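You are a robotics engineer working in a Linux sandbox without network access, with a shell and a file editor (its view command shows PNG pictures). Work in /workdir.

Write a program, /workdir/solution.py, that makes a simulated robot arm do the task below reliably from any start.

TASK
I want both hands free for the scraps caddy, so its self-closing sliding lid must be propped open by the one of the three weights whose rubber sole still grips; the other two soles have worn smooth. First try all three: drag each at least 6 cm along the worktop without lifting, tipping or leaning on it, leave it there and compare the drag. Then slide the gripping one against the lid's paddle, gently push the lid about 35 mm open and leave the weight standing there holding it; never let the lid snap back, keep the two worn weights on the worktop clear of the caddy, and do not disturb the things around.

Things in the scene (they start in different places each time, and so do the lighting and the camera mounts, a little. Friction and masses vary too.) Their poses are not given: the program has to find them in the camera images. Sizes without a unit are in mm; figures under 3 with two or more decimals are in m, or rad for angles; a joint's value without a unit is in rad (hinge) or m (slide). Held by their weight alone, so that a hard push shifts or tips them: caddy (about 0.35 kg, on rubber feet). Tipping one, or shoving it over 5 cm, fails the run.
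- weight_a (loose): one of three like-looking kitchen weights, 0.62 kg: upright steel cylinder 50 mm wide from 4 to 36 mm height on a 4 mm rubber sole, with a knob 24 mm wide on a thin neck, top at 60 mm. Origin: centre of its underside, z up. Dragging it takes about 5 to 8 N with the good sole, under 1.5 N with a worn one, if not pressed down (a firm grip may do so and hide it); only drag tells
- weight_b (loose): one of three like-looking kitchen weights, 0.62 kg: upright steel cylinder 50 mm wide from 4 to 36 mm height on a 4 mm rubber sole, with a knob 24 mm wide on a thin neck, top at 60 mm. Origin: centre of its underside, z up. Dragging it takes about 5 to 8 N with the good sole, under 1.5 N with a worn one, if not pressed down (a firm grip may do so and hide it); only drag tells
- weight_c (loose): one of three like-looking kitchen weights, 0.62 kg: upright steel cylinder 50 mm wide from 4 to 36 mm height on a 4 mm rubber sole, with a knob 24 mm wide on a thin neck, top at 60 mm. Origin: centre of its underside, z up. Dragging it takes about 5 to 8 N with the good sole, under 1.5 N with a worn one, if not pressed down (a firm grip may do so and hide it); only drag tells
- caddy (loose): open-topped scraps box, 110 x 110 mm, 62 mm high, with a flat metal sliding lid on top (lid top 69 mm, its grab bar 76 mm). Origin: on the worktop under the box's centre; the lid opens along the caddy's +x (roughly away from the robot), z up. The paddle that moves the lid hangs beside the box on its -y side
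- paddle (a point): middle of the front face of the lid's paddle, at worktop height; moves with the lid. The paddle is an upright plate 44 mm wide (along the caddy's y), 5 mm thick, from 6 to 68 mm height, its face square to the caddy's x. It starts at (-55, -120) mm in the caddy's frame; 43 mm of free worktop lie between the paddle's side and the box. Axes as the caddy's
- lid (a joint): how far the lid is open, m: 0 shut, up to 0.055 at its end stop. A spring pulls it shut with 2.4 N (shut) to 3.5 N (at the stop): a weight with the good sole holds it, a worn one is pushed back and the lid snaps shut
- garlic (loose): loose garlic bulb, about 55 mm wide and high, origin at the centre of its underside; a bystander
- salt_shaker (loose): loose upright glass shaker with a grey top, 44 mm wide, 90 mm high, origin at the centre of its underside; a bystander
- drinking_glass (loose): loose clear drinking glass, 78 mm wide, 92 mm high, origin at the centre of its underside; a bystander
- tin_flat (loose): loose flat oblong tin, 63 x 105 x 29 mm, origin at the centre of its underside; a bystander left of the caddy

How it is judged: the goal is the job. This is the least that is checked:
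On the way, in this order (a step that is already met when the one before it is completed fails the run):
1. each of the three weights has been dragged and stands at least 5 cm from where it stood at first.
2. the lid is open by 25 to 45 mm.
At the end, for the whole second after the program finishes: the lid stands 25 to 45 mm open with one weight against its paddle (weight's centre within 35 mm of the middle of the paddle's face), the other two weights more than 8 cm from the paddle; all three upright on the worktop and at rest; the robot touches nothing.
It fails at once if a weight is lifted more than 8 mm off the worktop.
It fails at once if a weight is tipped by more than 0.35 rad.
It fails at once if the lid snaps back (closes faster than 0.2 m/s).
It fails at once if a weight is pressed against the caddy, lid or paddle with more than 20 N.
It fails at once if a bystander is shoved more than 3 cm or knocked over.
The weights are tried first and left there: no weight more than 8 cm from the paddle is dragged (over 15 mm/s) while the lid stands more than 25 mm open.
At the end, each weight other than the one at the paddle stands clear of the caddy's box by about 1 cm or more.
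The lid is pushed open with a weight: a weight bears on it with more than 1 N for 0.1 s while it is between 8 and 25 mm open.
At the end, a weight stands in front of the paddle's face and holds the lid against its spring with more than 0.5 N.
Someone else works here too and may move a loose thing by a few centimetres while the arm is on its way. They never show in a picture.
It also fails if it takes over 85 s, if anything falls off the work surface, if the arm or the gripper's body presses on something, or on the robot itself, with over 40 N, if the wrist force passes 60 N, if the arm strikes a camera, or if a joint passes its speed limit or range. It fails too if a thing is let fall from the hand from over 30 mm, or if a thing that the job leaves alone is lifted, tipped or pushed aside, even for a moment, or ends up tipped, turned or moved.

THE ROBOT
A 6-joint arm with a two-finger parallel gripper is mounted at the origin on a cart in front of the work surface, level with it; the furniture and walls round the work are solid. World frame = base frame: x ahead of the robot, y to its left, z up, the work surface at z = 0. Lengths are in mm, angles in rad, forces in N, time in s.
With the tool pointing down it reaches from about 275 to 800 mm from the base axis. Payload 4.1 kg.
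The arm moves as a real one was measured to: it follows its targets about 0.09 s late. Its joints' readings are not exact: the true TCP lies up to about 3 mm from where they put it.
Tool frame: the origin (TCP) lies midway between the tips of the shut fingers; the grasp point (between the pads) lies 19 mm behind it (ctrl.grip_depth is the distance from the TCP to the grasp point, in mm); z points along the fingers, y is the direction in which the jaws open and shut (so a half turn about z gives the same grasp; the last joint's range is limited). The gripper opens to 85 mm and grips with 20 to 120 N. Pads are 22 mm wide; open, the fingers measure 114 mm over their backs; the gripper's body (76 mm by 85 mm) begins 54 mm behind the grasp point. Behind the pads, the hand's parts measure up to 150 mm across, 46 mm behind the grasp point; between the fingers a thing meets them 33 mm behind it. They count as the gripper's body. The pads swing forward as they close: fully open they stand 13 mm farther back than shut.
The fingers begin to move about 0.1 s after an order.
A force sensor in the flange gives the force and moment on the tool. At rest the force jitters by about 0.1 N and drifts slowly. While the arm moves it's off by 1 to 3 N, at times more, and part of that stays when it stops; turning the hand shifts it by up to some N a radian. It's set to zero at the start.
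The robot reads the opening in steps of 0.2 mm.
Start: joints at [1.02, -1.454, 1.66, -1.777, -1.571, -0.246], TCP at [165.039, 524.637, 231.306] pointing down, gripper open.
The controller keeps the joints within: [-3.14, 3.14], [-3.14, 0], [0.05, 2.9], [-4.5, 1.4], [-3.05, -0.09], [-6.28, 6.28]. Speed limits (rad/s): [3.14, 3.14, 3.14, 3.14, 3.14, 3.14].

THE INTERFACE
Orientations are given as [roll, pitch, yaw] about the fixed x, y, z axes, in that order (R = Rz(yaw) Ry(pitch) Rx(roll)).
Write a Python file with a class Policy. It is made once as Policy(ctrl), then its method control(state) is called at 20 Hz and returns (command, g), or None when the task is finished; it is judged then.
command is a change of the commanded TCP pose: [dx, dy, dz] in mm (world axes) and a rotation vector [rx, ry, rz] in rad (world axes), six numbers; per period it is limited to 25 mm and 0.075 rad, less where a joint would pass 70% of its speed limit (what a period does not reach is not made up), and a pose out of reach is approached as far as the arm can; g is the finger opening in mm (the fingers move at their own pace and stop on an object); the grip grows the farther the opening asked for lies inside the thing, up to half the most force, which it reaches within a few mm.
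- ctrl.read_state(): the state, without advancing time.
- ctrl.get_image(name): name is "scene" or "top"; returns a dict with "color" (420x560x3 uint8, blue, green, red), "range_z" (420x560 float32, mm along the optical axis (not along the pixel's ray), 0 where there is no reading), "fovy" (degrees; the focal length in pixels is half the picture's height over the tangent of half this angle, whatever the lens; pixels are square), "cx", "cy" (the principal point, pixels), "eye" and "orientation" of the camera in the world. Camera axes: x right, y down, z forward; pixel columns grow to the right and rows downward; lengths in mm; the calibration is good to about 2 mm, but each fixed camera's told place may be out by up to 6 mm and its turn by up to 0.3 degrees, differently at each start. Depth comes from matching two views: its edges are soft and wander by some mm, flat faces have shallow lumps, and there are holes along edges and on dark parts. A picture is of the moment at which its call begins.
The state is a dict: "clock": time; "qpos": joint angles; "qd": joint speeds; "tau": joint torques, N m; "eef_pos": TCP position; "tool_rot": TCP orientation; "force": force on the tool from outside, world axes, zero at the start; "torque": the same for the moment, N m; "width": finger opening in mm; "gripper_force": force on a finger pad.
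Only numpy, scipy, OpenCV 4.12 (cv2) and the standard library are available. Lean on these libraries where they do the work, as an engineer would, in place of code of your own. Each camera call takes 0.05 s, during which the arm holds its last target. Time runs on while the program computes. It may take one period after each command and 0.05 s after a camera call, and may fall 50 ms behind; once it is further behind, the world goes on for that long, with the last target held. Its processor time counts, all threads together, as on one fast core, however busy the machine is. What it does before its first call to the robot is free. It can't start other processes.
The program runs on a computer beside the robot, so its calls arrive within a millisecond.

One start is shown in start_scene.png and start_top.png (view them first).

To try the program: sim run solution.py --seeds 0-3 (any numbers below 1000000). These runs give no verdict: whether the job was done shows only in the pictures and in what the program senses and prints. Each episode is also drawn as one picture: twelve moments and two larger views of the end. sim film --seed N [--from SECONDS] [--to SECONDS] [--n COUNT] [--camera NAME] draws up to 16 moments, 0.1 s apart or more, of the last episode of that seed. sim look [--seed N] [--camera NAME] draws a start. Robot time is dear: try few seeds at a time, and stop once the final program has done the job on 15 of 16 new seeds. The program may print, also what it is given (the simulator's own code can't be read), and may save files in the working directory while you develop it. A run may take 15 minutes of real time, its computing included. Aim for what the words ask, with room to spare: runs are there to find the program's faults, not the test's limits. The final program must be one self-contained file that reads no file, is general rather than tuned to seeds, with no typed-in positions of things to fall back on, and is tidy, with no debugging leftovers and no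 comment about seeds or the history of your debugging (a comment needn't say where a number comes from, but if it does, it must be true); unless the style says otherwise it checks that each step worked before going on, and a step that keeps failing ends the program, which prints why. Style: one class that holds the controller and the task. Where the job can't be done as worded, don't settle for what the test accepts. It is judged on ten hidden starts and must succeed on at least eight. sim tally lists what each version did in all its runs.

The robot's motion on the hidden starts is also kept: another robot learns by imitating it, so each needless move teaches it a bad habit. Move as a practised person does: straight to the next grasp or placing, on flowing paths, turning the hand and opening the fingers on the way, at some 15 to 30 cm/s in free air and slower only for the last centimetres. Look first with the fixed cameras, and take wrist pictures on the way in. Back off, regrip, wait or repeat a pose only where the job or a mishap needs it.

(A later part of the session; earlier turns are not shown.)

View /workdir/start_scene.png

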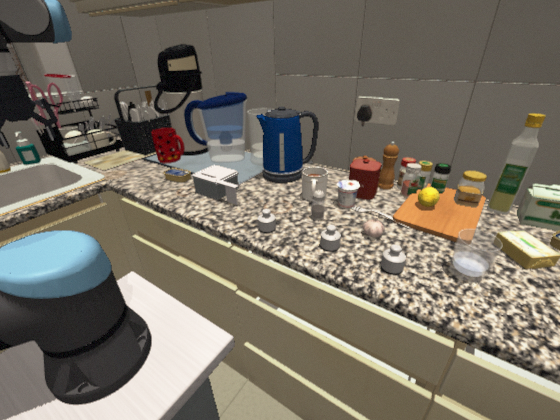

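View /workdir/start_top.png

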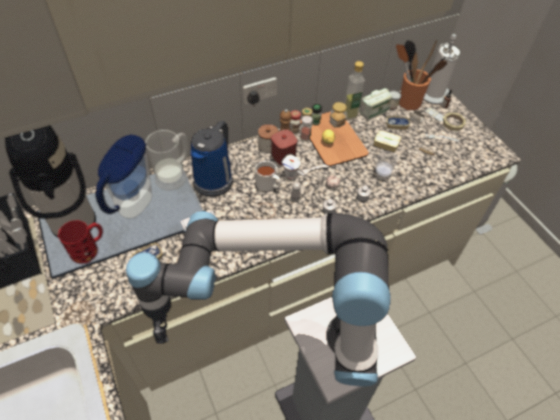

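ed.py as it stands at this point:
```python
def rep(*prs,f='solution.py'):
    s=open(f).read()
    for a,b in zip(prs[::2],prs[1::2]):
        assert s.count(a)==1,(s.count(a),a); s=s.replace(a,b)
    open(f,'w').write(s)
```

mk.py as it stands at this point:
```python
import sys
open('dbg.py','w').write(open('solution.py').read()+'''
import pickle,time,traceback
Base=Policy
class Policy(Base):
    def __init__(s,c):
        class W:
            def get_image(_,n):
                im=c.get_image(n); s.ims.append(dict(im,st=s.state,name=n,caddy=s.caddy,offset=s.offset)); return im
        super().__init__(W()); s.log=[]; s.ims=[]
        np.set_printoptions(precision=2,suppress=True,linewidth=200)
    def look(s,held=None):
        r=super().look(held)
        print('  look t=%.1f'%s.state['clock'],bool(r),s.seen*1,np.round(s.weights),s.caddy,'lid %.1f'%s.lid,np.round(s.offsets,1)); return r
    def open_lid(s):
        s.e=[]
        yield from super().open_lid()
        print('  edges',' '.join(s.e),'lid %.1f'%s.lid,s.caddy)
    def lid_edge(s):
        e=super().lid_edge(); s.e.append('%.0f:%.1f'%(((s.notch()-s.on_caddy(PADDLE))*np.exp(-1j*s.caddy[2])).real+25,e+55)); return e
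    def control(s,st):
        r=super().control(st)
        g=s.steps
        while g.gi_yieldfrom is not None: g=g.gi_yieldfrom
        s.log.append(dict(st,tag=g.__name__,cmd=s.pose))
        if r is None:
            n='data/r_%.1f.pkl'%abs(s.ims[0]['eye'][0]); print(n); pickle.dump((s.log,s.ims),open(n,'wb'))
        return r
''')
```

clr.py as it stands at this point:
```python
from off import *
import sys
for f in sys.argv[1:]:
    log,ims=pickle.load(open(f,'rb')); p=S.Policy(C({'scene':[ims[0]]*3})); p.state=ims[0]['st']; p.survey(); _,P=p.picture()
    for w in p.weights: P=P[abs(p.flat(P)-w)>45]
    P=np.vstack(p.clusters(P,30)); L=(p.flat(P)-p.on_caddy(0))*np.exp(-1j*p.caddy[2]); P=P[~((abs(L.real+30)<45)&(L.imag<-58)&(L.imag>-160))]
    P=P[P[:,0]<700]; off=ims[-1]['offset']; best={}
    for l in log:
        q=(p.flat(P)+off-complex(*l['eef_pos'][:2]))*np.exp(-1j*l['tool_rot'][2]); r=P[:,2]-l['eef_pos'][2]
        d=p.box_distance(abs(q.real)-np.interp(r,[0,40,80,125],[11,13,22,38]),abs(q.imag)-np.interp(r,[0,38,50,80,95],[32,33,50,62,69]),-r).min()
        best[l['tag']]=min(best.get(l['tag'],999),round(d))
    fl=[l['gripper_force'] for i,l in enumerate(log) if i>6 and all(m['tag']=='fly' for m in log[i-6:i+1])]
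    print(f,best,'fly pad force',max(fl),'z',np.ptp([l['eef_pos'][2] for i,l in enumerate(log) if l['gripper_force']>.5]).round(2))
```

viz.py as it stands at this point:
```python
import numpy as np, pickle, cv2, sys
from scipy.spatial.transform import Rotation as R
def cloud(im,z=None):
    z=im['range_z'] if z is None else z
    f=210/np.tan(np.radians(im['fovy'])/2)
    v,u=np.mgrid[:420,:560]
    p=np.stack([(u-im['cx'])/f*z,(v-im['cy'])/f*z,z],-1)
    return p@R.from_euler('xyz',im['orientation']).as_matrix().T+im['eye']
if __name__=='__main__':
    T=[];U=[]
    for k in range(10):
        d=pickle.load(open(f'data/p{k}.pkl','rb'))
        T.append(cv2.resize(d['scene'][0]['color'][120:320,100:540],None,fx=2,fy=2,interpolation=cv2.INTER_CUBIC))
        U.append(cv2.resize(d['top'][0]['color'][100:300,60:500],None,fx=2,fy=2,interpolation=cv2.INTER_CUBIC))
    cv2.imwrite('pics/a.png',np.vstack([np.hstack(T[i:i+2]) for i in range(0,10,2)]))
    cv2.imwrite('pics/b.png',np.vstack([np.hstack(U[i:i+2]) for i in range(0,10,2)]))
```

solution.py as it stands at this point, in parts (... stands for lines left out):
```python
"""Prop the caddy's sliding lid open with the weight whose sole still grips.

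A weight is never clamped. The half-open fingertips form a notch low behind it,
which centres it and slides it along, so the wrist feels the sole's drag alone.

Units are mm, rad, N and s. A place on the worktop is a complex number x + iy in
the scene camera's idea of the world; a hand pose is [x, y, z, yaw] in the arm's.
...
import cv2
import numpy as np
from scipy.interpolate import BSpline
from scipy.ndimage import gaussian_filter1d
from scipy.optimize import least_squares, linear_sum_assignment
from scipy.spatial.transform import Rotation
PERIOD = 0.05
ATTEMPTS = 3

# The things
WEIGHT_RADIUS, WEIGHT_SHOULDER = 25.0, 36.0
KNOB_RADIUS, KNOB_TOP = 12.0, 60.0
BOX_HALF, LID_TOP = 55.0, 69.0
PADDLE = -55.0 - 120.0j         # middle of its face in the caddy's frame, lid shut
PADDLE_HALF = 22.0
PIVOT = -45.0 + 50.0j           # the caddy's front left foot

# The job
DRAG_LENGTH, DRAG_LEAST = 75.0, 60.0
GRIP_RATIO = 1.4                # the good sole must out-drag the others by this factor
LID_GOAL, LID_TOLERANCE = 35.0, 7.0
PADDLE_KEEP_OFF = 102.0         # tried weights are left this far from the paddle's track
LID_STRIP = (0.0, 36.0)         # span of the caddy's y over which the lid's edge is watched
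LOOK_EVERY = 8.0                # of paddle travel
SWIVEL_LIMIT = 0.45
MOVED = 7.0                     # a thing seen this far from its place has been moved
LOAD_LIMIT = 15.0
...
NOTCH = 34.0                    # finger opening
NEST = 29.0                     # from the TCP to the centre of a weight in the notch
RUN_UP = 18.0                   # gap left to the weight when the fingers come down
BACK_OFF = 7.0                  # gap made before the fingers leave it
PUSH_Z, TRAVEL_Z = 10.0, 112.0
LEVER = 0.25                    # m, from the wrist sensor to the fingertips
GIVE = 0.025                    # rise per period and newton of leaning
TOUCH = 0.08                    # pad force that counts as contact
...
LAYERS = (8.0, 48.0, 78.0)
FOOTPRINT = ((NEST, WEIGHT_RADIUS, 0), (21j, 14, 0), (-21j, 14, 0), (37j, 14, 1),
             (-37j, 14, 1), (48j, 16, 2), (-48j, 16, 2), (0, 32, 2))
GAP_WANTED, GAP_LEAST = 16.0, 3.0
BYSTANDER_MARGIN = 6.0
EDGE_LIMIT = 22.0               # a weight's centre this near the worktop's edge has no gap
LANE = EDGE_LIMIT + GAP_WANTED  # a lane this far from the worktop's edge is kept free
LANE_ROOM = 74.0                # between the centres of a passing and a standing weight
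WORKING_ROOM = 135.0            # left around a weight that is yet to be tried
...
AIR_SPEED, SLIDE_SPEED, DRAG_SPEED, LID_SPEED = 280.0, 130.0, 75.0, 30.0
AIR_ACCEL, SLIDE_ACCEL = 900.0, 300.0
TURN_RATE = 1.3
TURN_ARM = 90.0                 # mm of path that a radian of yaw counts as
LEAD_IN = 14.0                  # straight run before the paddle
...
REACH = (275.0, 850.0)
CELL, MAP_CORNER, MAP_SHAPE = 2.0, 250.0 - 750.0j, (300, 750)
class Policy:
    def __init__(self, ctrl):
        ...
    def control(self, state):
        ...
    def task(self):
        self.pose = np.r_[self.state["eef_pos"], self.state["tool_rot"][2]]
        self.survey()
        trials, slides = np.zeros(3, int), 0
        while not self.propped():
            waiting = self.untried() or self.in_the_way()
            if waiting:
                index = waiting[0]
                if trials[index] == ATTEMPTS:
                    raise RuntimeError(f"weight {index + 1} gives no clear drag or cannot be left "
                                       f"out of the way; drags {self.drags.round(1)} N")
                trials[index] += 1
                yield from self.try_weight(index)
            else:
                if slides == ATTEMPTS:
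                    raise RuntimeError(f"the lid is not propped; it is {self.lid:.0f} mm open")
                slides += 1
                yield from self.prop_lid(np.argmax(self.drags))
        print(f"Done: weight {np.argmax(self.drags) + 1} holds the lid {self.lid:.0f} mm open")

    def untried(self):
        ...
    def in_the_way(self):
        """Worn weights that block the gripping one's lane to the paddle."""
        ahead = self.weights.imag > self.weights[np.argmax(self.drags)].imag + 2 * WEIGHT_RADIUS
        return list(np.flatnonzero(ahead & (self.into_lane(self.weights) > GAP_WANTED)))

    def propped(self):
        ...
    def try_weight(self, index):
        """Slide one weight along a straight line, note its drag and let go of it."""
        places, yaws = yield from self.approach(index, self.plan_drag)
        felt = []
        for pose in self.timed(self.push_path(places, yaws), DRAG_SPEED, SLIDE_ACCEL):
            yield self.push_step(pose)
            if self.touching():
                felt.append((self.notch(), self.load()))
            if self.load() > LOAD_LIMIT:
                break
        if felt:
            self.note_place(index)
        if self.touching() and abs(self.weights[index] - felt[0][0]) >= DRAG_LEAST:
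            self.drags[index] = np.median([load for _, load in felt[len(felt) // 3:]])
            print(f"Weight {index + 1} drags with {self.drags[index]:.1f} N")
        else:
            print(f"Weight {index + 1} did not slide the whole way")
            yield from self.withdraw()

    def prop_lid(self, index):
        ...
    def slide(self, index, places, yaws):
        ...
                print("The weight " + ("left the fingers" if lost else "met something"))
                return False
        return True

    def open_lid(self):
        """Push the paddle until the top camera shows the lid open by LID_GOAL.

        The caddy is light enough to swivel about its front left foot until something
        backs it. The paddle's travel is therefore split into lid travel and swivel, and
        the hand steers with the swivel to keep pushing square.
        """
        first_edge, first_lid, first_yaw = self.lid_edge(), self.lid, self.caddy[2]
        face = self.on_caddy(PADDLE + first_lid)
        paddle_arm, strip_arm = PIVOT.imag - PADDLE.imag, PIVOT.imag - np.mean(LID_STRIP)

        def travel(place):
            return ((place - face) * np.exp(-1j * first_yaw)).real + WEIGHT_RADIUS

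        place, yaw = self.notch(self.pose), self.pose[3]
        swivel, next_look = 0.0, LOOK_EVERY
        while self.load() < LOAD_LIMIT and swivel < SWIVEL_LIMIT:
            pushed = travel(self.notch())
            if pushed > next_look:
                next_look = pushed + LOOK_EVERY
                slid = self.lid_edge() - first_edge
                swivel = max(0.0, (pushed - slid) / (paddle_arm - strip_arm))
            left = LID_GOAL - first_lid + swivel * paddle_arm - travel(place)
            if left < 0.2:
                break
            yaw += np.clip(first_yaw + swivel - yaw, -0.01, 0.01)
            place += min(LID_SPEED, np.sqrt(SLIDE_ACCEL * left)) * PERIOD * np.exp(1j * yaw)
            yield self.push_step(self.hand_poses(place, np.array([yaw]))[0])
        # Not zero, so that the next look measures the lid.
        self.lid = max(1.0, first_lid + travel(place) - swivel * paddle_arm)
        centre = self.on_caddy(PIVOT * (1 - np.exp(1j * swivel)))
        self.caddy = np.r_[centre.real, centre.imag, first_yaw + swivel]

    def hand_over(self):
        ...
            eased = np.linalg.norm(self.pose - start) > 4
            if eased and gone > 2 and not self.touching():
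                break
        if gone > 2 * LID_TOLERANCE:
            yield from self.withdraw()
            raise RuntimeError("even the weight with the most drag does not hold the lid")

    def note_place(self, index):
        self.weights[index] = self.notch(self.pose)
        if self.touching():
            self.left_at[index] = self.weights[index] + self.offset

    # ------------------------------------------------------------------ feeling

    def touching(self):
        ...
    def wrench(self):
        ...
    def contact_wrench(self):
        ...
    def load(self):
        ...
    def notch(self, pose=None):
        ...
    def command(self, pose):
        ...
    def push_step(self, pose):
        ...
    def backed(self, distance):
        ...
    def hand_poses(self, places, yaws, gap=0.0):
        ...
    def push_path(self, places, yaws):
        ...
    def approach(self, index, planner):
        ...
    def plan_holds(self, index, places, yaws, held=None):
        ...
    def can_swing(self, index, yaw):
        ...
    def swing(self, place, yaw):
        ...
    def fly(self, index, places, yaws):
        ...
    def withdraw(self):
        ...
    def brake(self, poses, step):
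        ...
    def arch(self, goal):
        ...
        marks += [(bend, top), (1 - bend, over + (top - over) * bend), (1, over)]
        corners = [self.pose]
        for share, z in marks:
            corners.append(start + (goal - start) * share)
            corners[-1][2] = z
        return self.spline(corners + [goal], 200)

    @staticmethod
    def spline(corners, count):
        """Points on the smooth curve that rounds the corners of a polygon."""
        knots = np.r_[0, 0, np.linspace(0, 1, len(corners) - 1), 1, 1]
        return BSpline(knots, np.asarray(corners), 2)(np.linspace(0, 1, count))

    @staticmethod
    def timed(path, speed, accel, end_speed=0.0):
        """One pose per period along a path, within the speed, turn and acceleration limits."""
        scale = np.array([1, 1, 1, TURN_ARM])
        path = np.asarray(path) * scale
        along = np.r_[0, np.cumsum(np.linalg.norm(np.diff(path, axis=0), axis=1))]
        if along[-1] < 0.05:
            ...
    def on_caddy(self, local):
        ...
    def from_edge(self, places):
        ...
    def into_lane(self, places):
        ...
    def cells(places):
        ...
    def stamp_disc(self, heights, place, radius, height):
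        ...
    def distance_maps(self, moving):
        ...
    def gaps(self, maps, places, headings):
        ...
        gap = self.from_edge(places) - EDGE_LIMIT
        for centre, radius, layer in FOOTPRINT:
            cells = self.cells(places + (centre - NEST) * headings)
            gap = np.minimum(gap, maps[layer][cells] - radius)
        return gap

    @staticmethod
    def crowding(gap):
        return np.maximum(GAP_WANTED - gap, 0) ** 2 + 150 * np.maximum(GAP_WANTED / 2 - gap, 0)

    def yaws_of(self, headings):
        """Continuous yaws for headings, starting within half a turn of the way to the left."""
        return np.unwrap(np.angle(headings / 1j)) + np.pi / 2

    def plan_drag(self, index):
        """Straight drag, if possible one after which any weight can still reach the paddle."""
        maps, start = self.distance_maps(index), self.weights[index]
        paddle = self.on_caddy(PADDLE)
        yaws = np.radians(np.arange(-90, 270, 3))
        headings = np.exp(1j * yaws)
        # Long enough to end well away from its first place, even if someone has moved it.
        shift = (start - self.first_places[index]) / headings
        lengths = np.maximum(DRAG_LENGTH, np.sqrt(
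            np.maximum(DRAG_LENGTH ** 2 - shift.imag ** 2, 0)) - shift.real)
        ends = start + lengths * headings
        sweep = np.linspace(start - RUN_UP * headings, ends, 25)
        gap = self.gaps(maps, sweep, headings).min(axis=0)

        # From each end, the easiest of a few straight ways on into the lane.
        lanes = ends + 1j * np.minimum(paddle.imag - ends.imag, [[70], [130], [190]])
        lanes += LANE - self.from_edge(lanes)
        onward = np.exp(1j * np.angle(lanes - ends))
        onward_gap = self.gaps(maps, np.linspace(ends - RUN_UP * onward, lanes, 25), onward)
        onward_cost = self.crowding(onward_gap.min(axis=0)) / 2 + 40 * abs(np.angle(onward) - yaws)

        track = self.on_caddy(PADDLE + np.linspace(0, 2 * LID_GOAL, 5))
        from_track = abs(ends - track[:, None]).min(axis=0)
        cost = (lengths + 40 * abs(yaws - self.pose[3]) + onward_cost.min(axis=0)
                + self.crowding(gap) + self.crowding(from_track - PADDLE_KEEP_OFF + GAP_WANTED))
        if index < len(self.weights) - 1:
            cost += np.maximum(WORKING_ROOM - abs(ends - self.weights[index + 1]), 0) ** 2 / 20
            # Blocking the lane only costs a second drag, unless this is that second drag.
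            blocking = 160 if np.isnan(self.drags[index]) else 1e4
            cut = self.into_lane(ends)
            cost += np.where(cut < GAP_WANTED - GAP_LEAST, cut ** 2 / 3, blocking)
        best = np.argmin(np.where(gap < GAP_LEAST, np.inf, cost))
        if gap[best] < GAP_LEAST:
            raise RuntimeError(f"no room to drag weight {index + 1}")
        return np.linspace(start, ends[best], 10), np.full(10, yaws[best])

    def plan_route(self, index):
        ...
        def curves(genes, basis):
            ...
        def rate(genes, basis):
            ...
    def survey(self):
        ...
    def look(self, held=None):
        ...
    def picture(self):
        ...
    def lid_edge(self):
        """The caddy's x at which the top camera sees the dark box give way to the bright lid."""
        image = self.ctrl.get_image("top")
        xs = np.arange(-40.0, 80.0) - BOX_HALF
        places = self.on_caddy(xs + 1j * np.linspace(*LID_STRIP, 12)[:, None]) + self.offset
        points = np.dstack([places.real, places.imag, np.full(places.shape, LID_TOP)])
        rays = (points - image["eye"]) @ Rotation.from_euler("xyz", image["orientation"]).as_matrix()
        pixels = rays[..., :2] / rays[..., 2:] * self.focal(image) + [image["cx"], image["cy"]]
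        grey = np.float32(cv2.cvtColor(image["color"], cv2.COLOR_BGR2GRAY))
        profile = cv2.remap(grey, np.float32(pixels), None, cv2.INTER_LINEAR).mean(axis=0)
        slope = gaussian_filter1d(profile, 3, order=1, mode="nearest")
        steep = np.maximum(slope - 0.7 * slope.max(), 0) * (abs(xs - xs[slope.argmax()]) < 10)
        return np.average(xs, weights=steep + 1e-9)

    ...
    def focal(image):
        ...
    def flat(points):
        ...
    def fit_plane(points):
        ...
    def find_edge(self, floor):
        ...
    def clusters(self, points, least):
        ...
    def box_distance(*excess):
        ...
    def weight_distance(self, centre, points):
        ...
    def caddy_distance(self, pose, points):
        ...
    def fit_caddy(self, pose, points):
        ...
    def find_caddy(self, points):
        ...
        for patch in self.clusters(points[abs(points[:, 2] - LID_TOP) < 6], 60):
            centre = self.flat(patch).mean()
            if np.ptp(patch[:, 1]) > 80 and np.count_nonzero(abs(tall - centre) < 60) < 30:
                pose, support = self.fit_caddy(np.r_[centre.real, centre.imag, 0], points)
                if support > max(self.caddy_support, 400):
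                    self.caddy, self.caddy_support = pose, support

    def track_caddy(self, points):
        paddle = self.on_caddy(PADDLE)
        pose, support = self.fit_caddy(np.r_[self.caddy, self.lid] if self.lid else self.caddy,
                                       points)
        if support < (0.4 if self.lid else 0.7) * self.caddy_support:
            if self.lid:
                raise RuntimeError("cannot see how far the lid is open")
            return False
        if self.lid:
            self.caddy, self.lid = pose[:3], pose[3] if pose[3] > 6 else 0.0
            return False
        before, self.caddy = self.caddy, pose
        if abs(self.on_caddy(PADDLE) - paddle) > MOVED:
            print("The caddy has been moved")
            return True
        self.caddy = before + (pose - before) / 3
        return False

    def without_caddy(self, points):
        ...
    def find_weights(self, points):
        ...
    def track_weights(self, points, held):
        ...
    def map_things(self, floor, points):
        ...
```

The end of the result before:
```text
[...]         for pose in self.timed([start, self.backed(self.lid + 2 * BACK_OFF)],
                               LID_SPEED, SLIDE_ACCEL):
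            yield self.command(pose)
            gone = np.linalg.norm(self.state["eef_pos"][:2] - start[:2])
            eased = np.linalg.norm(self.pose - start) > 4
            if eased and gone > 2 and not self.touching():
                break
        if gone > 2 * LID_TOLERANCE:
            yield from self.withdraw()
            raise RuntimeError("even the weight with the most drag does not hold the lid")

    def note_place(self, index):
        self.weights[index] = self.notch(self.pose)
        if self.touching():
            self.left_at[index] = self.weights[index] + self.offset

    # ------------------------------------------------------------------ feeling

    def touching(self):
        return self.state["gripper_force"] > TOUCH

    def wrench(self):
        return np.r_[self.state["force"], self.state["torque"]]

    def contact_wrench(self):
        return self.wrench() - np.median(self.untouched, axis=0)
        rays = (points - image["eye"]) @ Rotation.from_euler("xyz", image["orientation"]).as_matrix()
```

```bash
cd /workdir; python3 - <<'E'
from ed import rep
rep('''        rays = (points - image["eye"]) @ Rotation.from_euler("xyz", image["orientation"]).as_matrix()
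''','''        turn = Rotation.from_euler("xyz", image["orientation"]).as_matrix()
        rays = (points - image["eye"]) @ turn
''',
'''        """Worn weights that block the gripping one's lane to the paddle."""
        ahead = self.weights.imag > self.weights[np.argmax(self.drags)].imag + 2 * WEIGHT_RADIUS
        return list(np.flatnonzero(ahead & (self.into_lane(self.weights) > GAP_WANTED)))
''','''        """Worn weights that block the gripping one's lane or crowd the paddle."""
        ahead = self.weights.imag > self.weights[np.argmax(self.drags)].imag + 2 * WEIGHT_RADIUS
        cut = np.maximum(self.into_lane(self.weights), self.into_track(self.weights))
        return list(np.flatnonzero(ahead & (cut > GAP_WANTED)))
''',
'''    @staticmethod
    def cells(''','''    def into_track(self, places):
        """The same for the room wanted round the paddle's track."""
        track = self.on_caddy(PADDLE + np.linspace(0, 2 * LID_GOAL, 5))
        return np.maximum(PADDLE_KEEP_OFF - abs(places - track[:, None]).min(axis=0), 0)

    @staticmethod
    def cells(''',
'''        track = self.on_caddy(PADDLE + np.linspace(0, 2 * LID_GOAL, 5))
        from_track = abs(ends - track[:, None]).min(axis=0)
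''','',
'self.crowding(from_track - PADDLE_KEEP_OFF + GAP_WANTED)','self.crowding(GAP_WANTED - self.into_track(ends))',
'"""Slide one weight along a straight line, note its drag and let go of it."""','"""Slide one weight along a straight line and note its drag."""',
"# the caddy's front left foot\n","# the caddy swivels about here, near its front left corner\n",
"swivel about its front left foot until something\n        backs it.","swivel about PIVOT until something behind\n        backs it.",
'''        self.survey()
''','''        self.survey()
        first_caddy = self.caddy
''',
'''        print(f"Done: weight {np.argmax(self.drags) + 1} holds the lid {self.lid:.0f} mm open")
''','''        shift = self.caddy - first_caddy
        from_paddle = abs(self.weights - self.on_caddy(PADDLE + self.lid))
        print(f"Done: weight {np.argmax(self.drags) + 1} holds the lid {self.lid:.0f} mm open")
        print(f"The weights stand {abs(self.weights - self.first_places).round()} mm from their "
              f"first places and {from_paddle.round()} mm from the paddle")
        print(f"The caddy shifted {np.hypot(*shift[:2]):.0f} mm and turned {shift[2]:.2f} rad")
''',
'"""Prop the caddy','"""Prop the caddy',
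"    def crowding(gap):\n",'    def crowding(gap):\n        """Cost of a gap narrower than wanted, in mm of detour."""\n',
"    def track_caddy(self, points):\n",'    def track_caddy(self, points):\n        """Follow the caddy and, once pushed, its lid; True if someone has moved the caddy."""\n',
"    def note_place(self, index):\n",'    def note_place(self, index):\n        """Take the weight to be where the fingers have brought it."""\n',
)
E
python3 mk.py; cp dbg.py f1.py; cat >> f1.py <<'E'
B2=Policy
class Policy(B2):
    def try_weight(s,i):
        yield from super().try_weight(i)
        if i==2: s.drags[2]=9
E
sim run f1.py --seeds 2; python3 clr.py data/r_*; mv data/r_* old; sim run solution.py --seeds 100-103
```

```text
seed 2: ran (31.8 s)
  peaks (forces smoothed over 0.04 s; joint_speed as a share of its limit): {'wrist_N': 9.5, 'joint_speed': 0.56}; upsets: ['weight_a was moved 19 mm at 6.3 s']
  printed:
      look t=2.8 False [1 1 1] [505. -16.j 508.-187.j 490.-359.j] [544.87 266.22   0.05] lid 0.0 []
    Weight 1 drags with 4.1 N
      look t=6.3 False [1 1 1] [462. +48.j 508.-188.j 490.-359.j] [545.27 266.1    0.04] lid 0.0 [2.-1.4j]
    Weight 2 drags with 1.9 N
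    Weight 3 stands 20 mm from where it was
      look t=9.9 True [1 1 1] [462. +49.j 488.-113.j 507.-369.j] [545.24 266.22   0.04] lid 0.0 [2. -1.4j 2.1-3.j ]
      look t=10.2 False [1 1 1] [462. +49.j 489.-114.j 507.-369.j] [545.16 265.89   0.05] lid 0.0 [2. -1.4j 2.1-3.j ]
    Weight 3 drags with 1.9 N
      look t=14.9 False [1 1 1] [461. +50.j 489.-114.j 475.-286.j] [545.12 265.86   0.05] lid 0.0 [2. -1.4j 2.1-3.j  2.2-3.5j]
    Weight 1 drags with 4.8 N
      look t=19.8 False [1 1 1] [564. +27.j 488.-114.j 476.-286.j] [545.09 265.97   0.04] lid 0.0 [2. -1.4j 2.1-3.j  2.2-3.5j 4.5-2.9j]
      look t=22.9 False [0 1 0] [564. +27.j 488.-113.j 418. -28.j] [545.1  266.03   0.04] lid 0.0 [2. -1.4j 2.1-3.j  2.2-3.5j 4.5-2.9j]
      edges -17:3.3 9:5.0 18:7.1 27:9.0 36:11.2 45:21.2 54:29.8 62:38.6 lid 35.0 [553.58 276.16   0.24]
    Weight 3 stands 24 mm from where it was
      look t=30.4 True [1 1 1] [563. +28.j 488.-114.j 517.+143.j] [553.14 268.36   0.38] lid 0.0 [2. -1.4j 2.1-3.j  2.2-3.5j 4.5-2.9j]
    Stopped: even the weight with the most drag does not hold the lid
    data/r_90.6.pkl
seed 2 drawn, picture: /workdir/pics/film_29_2.png
1 run
data/r_90.6.pkl {'fly': 31, 'try_weight': 30, 'brake': 72, 'slide': 62, 'open_lid': 9, 'hand_over': 7, 'withdraw': 19, 'task': 64} fly pad force 0.0 z 0.61
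seed 100: ran (22.2 s)
  peaks (forces smoothed over 0.04 s; joint_speed as a share of its limit): {'wrist_N': 7.99, 'joint_speed': 0.45}
  printed:
    Weight 1 drags with 3.8 N
    Weight 2 drags with 1.8 N
    Weight 3 drags with 1.6 N
    Done: weight 1 holds the lid 38 mm open
    The weights stand [221.  76.  77.] mm from their first places and [ 25. 317. 493.] mm from the paddle
    The caddy shifted 3 mm and turned 0.05 rad
seed 101: ran (23.75 s)
  peaks (forces smoothed over 0.04 s; joint_speed as a share of its limit): {'wrist_N': 8.52, 'joint_speed': 0.45}
  printed:
    Weight 1 drags with 2.2 N
    Weight 2 drags with 4.4 N
    Weight 3 drags with 1.8 N
    Done: weight 2 holds the lid 36 mm open
    The weights stand [ 80. 407.  75.] mm from their first places and [181.  25. 522.] mm from the paddle
    The caddy shifted 10 mm and turned 0.14 rad
seed 102: ran (22.4 s)
  peaks (forces smoothed over 0.04 s; joint_speed as a share of its limit): {'wrist_N': 8.07, 'joint_speed': 0.45}; upsets: ['weight_a was moved 26 mm at 5.9 s']
  printed:
    Weight 1 drags with 4.1 N
    Weight 3 stands 25 mm from where it was
    Weight 2 drags with 2.0 N
    Weight 3 drags with 1.7 N
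    Done: weight 1 holds the lid 35 mm open
    The weights stand [244.  75.  84.] mm from their first places and [ 23. 331. 500.] mm from the paddle
    The caddy shifted 5 mm and turned 0.06 rad
seed 103: ran (22.95 s)
  peaks (forces smoothed over 0.04 s; joint_speed as a share of its limit): {'wrist_N': 7.88, 'joint_speed': 0.45}; upsets: ['weight_a was moved 18 mm at 2.3 s']
  printed:
    Weight 2 stands 18 mm from where it was
    Weight 1 drags with 2.0 N
    Weight 2 drags with 1.9 N
    Weight 3 drags with 3.6 N
    Done: weight 3 holds the lid 32 mm open
    The weights stand [ 68.  76. 521.] mm from their first places and [144. 272.  26.] mm from the paddle
    The caddy shifted 3 mm and turned 0.09 rad
seed 100 drawn, picture: /workdir/pics/film_33_100.png
seed 101 drawn, picture: /workdir/pics/film_33_101.png
seed 102 drawn, picture: /workdir/pics/film_33_102.png
seed 103 drawn, picture: /workdir/pics/film_33_103.png
4 run
```

View /workdir/pics/film_33_103.png

```bash
cd /workdir; sim run solution.py --seeds 104-109
```

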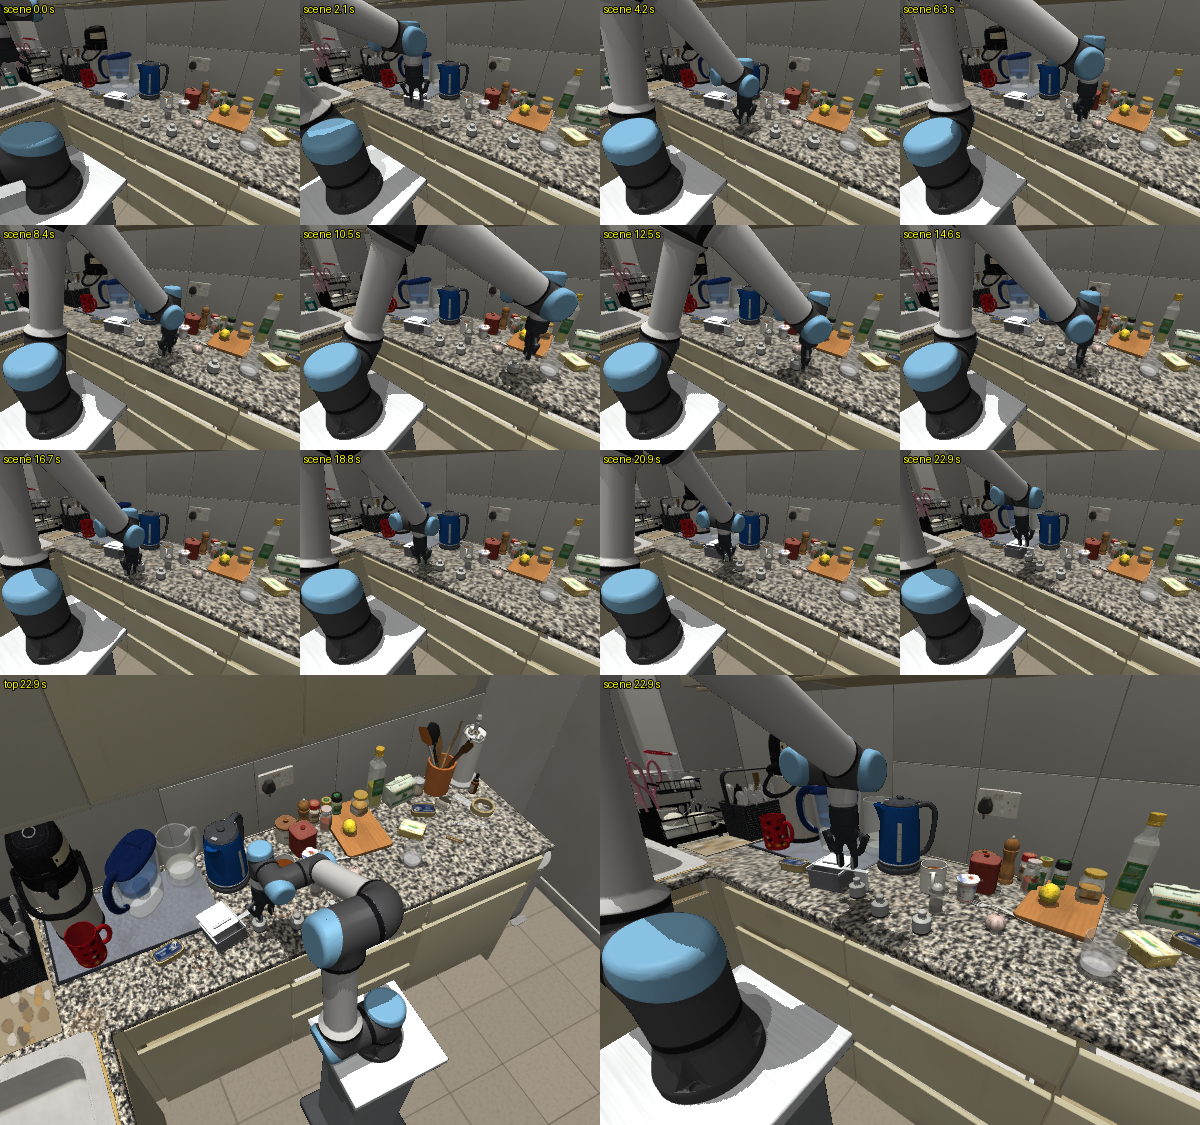

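```text
seed 104: ran (22.75 s)
  peaks (forces smoothed over 0.04 s; joint_speed as a share of its limit): {'wrist_N': 9.04, 'joint_speed': 0.45}
  printed:
    Weight 1 drags with 4.4 N
    Weight 2 drags with 2.0 N
    Weight 3 drags with 2.0 N
    Done: weight 1 holds the lid 32 mm open
    The weights stand [201.  73.  74.] mm from their first places and [ 24. 303. 477.] mm from the paddle
    The caddy shifted 7 mm and turned 0.11 rad
seed 105: ran (22.35 s)
  peaks (forces smoothed over 0.04 s; joint_speed as a share of its limit): {'wrist_N': 8.06, 'joint_speed': 0.48}; upsets: ['weight_a was moved 29 mm at 2.6 s']
  printed:
    Weight 2 stands 29 mm from where it was
    Weight 1 drags with 2.2 N
    Weight 2 drags with 2.0 N
    Weight 3 drags with 3.8 N
    Done: weight 3 holds the lid 36 mm open
    The weights stand [ 73.  98. 517.] mm from their first places and [138. 280.  25.] mm from the paddle
    The caddy shifted 5 mm and turned 0.09 rad
seed 106: ran (23.7 s)
  peaks (forces smoothed over 0.04 s; joint_speed as a share of its limit): {'wrist_N': 9.1, 'joint_speed': 0.47}
  printed:
    Weight 1 drags with 2.0 N
    Weight 2 drags with 1.9 N
    Weight 3 drags with 3.6 N
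    Done: weight 3 holds the lid 35 mm open
    The weights stand [ 73.  76. 540.] mm from their first places and [148. 303.  26.] mm from the paddle
    The caddy shifted 5 mm and turned 0.11 rad
seed 107: ran (23.55 s)
  peaks (forces smoothed over 0.04 s; joint_speed as a share of its limit): {'wrist_N': 8.07, 'joint_speed': 0.45}
  printed:
    Weight 1 drags with 1.8 N
    Weight 2 drags with 3.7 N
    Weight 3 drags with 1.8 N
    Done: weight 2 holds the lid 37 mm open
    The weights stand [ 75. 411.  75.] mm from their first places and [165.  26. 501.] mm from the paddle
    The caddy shifted 9 mm and turned 0.15 rad
seed 108: ran (24.75 s)
  peaks (forces smoothed over 0.04 s; joint_speed as a share of its limit): {'wrist_N': 7.69, 'joint_speed': 0.46}; upsets: ['weight_a was moved 27 mm at 1.8 s']
  printed:
    Weight 1 stands 27 mm from where it was
    Weight 1 drags with 1.9 N
    Weight 2 drags with 4.3 N
    Weight 3 drags with 1.7 N
    Done: weight 2 holds the lid 38 mm open
    The weights stand [ 71. 439.  76.] mm from their first places and [189.  26. 521.] mm from the paddle
    The caddy shifted 9 mm and turned 0.13 rad
seed 109: ran (23.05 s)
  peaks (forces smoothed over 0.04 s; joint_speed as a share of its limit): {'wrist_N': 8.03, 'joint_speed': 0.45}
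  printed:
    Weight 1 drags with 3.9 N
    Weight 2 drags with 1.9 N
    Weight 3 drags with 1.7 N
    Done: weight 1 holds the lid 38 mm open
    The weights stand [225.  76.  76.] mm from their first places and [ 24. 319. 509.] mm from the paddle
    The caddy shifted 9 mm and turned 0.13 rad
seed 104 drawn, picture: /workdir/pics/film_39_104.png
seed 105 drawn, picture: /workdir/pics/film_39_105.png
seed 106 drawn, picture: /workdir/pics/film_39_106.png
seed 107 drawn, picture: /workdir/pics/film_39_107.png
seed 108 drawn, picture: /workdir/pics/film_39_108.png
seed 109 drawn, picture: /workdir/pics/film_39_109.png
6 run
```

```bash
cd /workdir; sim run solution.py --seeds 110-115 | grep -v drawn; python3 - <<'E'
import cv2,glob,numpy as np
T=[]
for s in range(100,116):
    im=cv2.resize(cv2.imread(glob.glob(f'pics/film_*_{s}.png')[0])[820:980,130:440],None,fx=2,fy=2,interpolation=2);cv2.putText(im,str(s),(5,20),0,.7,(0,255,255),2);T.append(im)
T+=[T[0]*0]*2
cv2.imwrite('pics/a.png',np.vstack([np.hstack(T[i:i+3]) for i in range(0,18,3)]))
E
sim tally
```

View /workdir/pics/a.png

```text
seed 110: ran (22.75 s)
  peaks (forces smoothed over 0.04 s; joint_speed as a share of its limit): {'wrist_N': 9.05, 'joint_speed': 0.46}
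  printed:
    Weight 1 drags with 2.2 N
    Weight 2 drags with 4.2 N
    Weight 3 drags with 2.0 N
    Done: weight 2 holds the lid 36 mm open
    The weights stand [ 73. 382.  74.] mm from their first places and [158.  25. 485.] mm from the paddle
    The caddy shifted 6 mm and turned 0.08 rad
seed 111: ran (22.2 s)
  peaks (forces smoothed over 0.04 s; joint_speed as a share of its limit): {'wrist_N': 8.09, 'joint_speed': 0.47}
  printed:
    Weight 1 drags with 2.1 N
    Weight 2 drags with 1.8 N
    Weight 3 drags with 3.6 N
    Done: weight 3 holds the lid 37 mm open
    The weights stand [ 72.  76. 593.] mm from their first places and [194. 352.  26.] mm from the paddle
    The caddy shifted 2 mm and turned 0.00 rad
seed 112: ran (22.0 s)
  peaks (forces smoothed over 0.04 s; joint_speed as a share of its limit): {'wrist_N': 7.66, 'joint_speed': 0.44}
  printed:
    Weight 1 drags with 4.0 N
    Weight 2 drags with 1.9 N
    Weight 3 drags with 1.7 N
    Done: weight 1 holds the lid 34 mm open
    The weights stand [234.  75.  76.] mm from their first places and [ 23. 347. 501.] mm from the paddle
    The caddy shifted 2 mm and turned 0.07 rad
seed 113: ran (22.35 s)
  peaks (forces smoothed over 0.04 s; joint_speed as a share of its limit): {'wrist_N': 8.65, 'joint_speed': 0.49}
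  printed:
    Weight 1 drags with 4.9 N
    Weight 2 drags with 2.2 N
    Weight 3 drags with 1.9 N
    Done: weight 1 holds the lid 34 mm open
    The weights stand [198.  75.  77.] mm from their first places and [ 24. 365. 473.] mm from the paddle
    The caddy shifted 6 mm and turned 0.09 rad
seed 114: ran (23.5 s)
  peaks (forces smoothed over 0.04 s; joint_speed as a share of its limit): {'wrist_N': 7.83, 'joint_speed': 0.45}
  printed:
    Weight 1 drags with 1.8 N
    Weight 2 drags with 1.8 N
    Weight 3 drags with 3.6 N
    Done: weight 3 holds the lid 40 mm open
    The weights stand [ 81.  74. 607.] mm from their first places and [190. 347.  25.] mm from the paddle
    The caddy shifted 6 mm and turned 0.08 rad
seed 115: ran (22.3 s)
  peaks (forces smoothed over 0.04 s; joint_speed as a share of its limit): {'wrist_N': 8.51, 'joint_speed': 0.49}
  printed:
    Weight 1 drags with 4.5 N
    Weight 2 drags with 2.0 N
    Weight 3 drags with 2.0 N
    Done: weight 1 holds the lid 33 mm open
    The weights stand [213.  77.  76.] mm from their first places and [ 26. 333. 477.] mm from the paddle
    The caddy shifted 7 mm and turned 0.11 rad
6 run
version 1, probe.py: 1 runs, on seeds 0; peak wrist force 0 N, highest fall 0 mm, largest shift of a thing to be left alone 2 mm
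version 2, probe.py: 9 runs, on seeds 1-9; peak wrist force 0 N, highest fall 0 mm, largest shift of a thing to be left alone 2 mm
version 3, exp1.py: 2 runs, on seeds 0-1; peak wrist force 6 N, highest fall 0 mm, largest shift of a thing to be left alone 6 mm
version 4, dbg.py: 4 runs, on seeds 0-3; peak wrist force 16 N, highest fall 0 mm, largest shift of a thing to be left alone 1 mm
version 5, dbg.py: 4 runs, on seeds 0,2-4; peak wrist force 9 N, highest fall 0 mm, largest shift of a thing to be left alone 1 mm
version 6, dbg.py: 6 runs, on seeds 5-10; peak wrist force 9 N, highest fall 0 mm, largest shift of a thing to be left alone 1 mm
version 7, f1.py: 1 runs, on seeds 4; peak wrist force 6 N, highest fall 0 mm, largest shift of a thing to be left alone 1 mm
version 8, f2.py: 1 runs, on seeds 1; peak wrist force 12 N, highest fall 0 mm, largest shift of a thing to be left alone 1 mm
version 9, f1.py: 1 runs, on seeds 2; peak wrist force 10 N, highest fall 0 mm, largest shift of a thing to be left alone 1 mm
version 10, solution.py as it stands: 16 runs, on seeds 100-115; peak wrist force 9 N, highest fall 0 mm, largest shift of a thing to be left alone 1 mm
```

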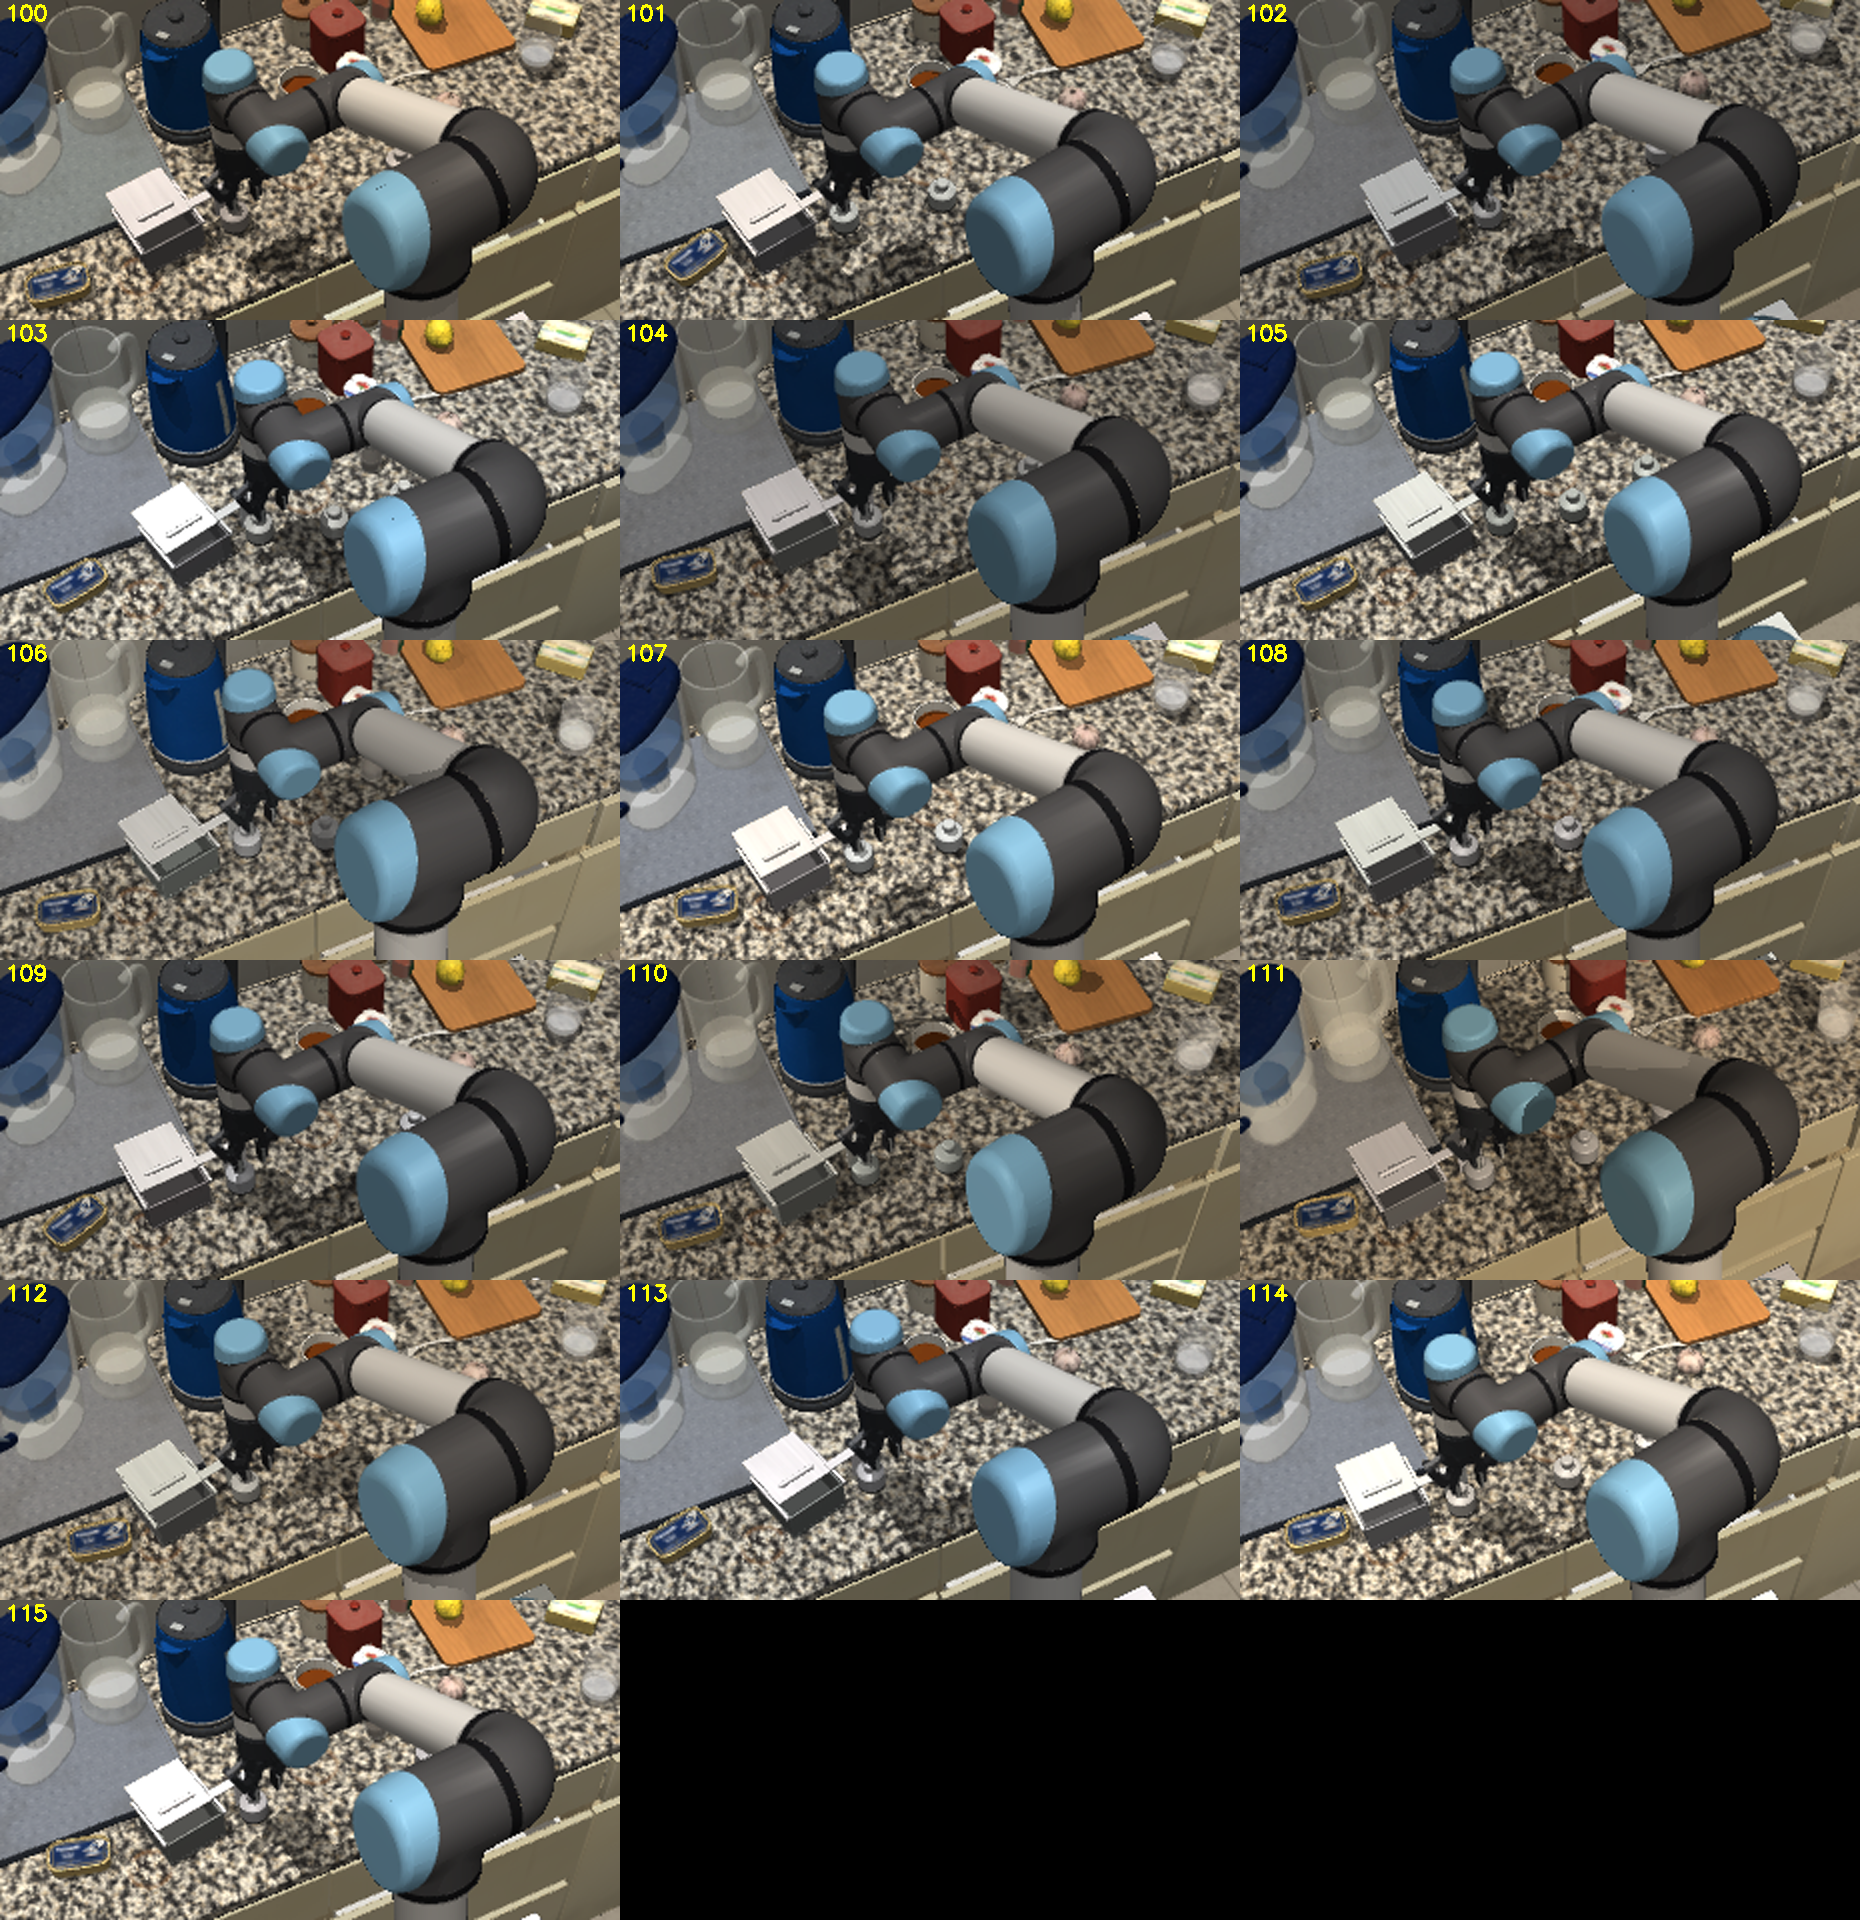

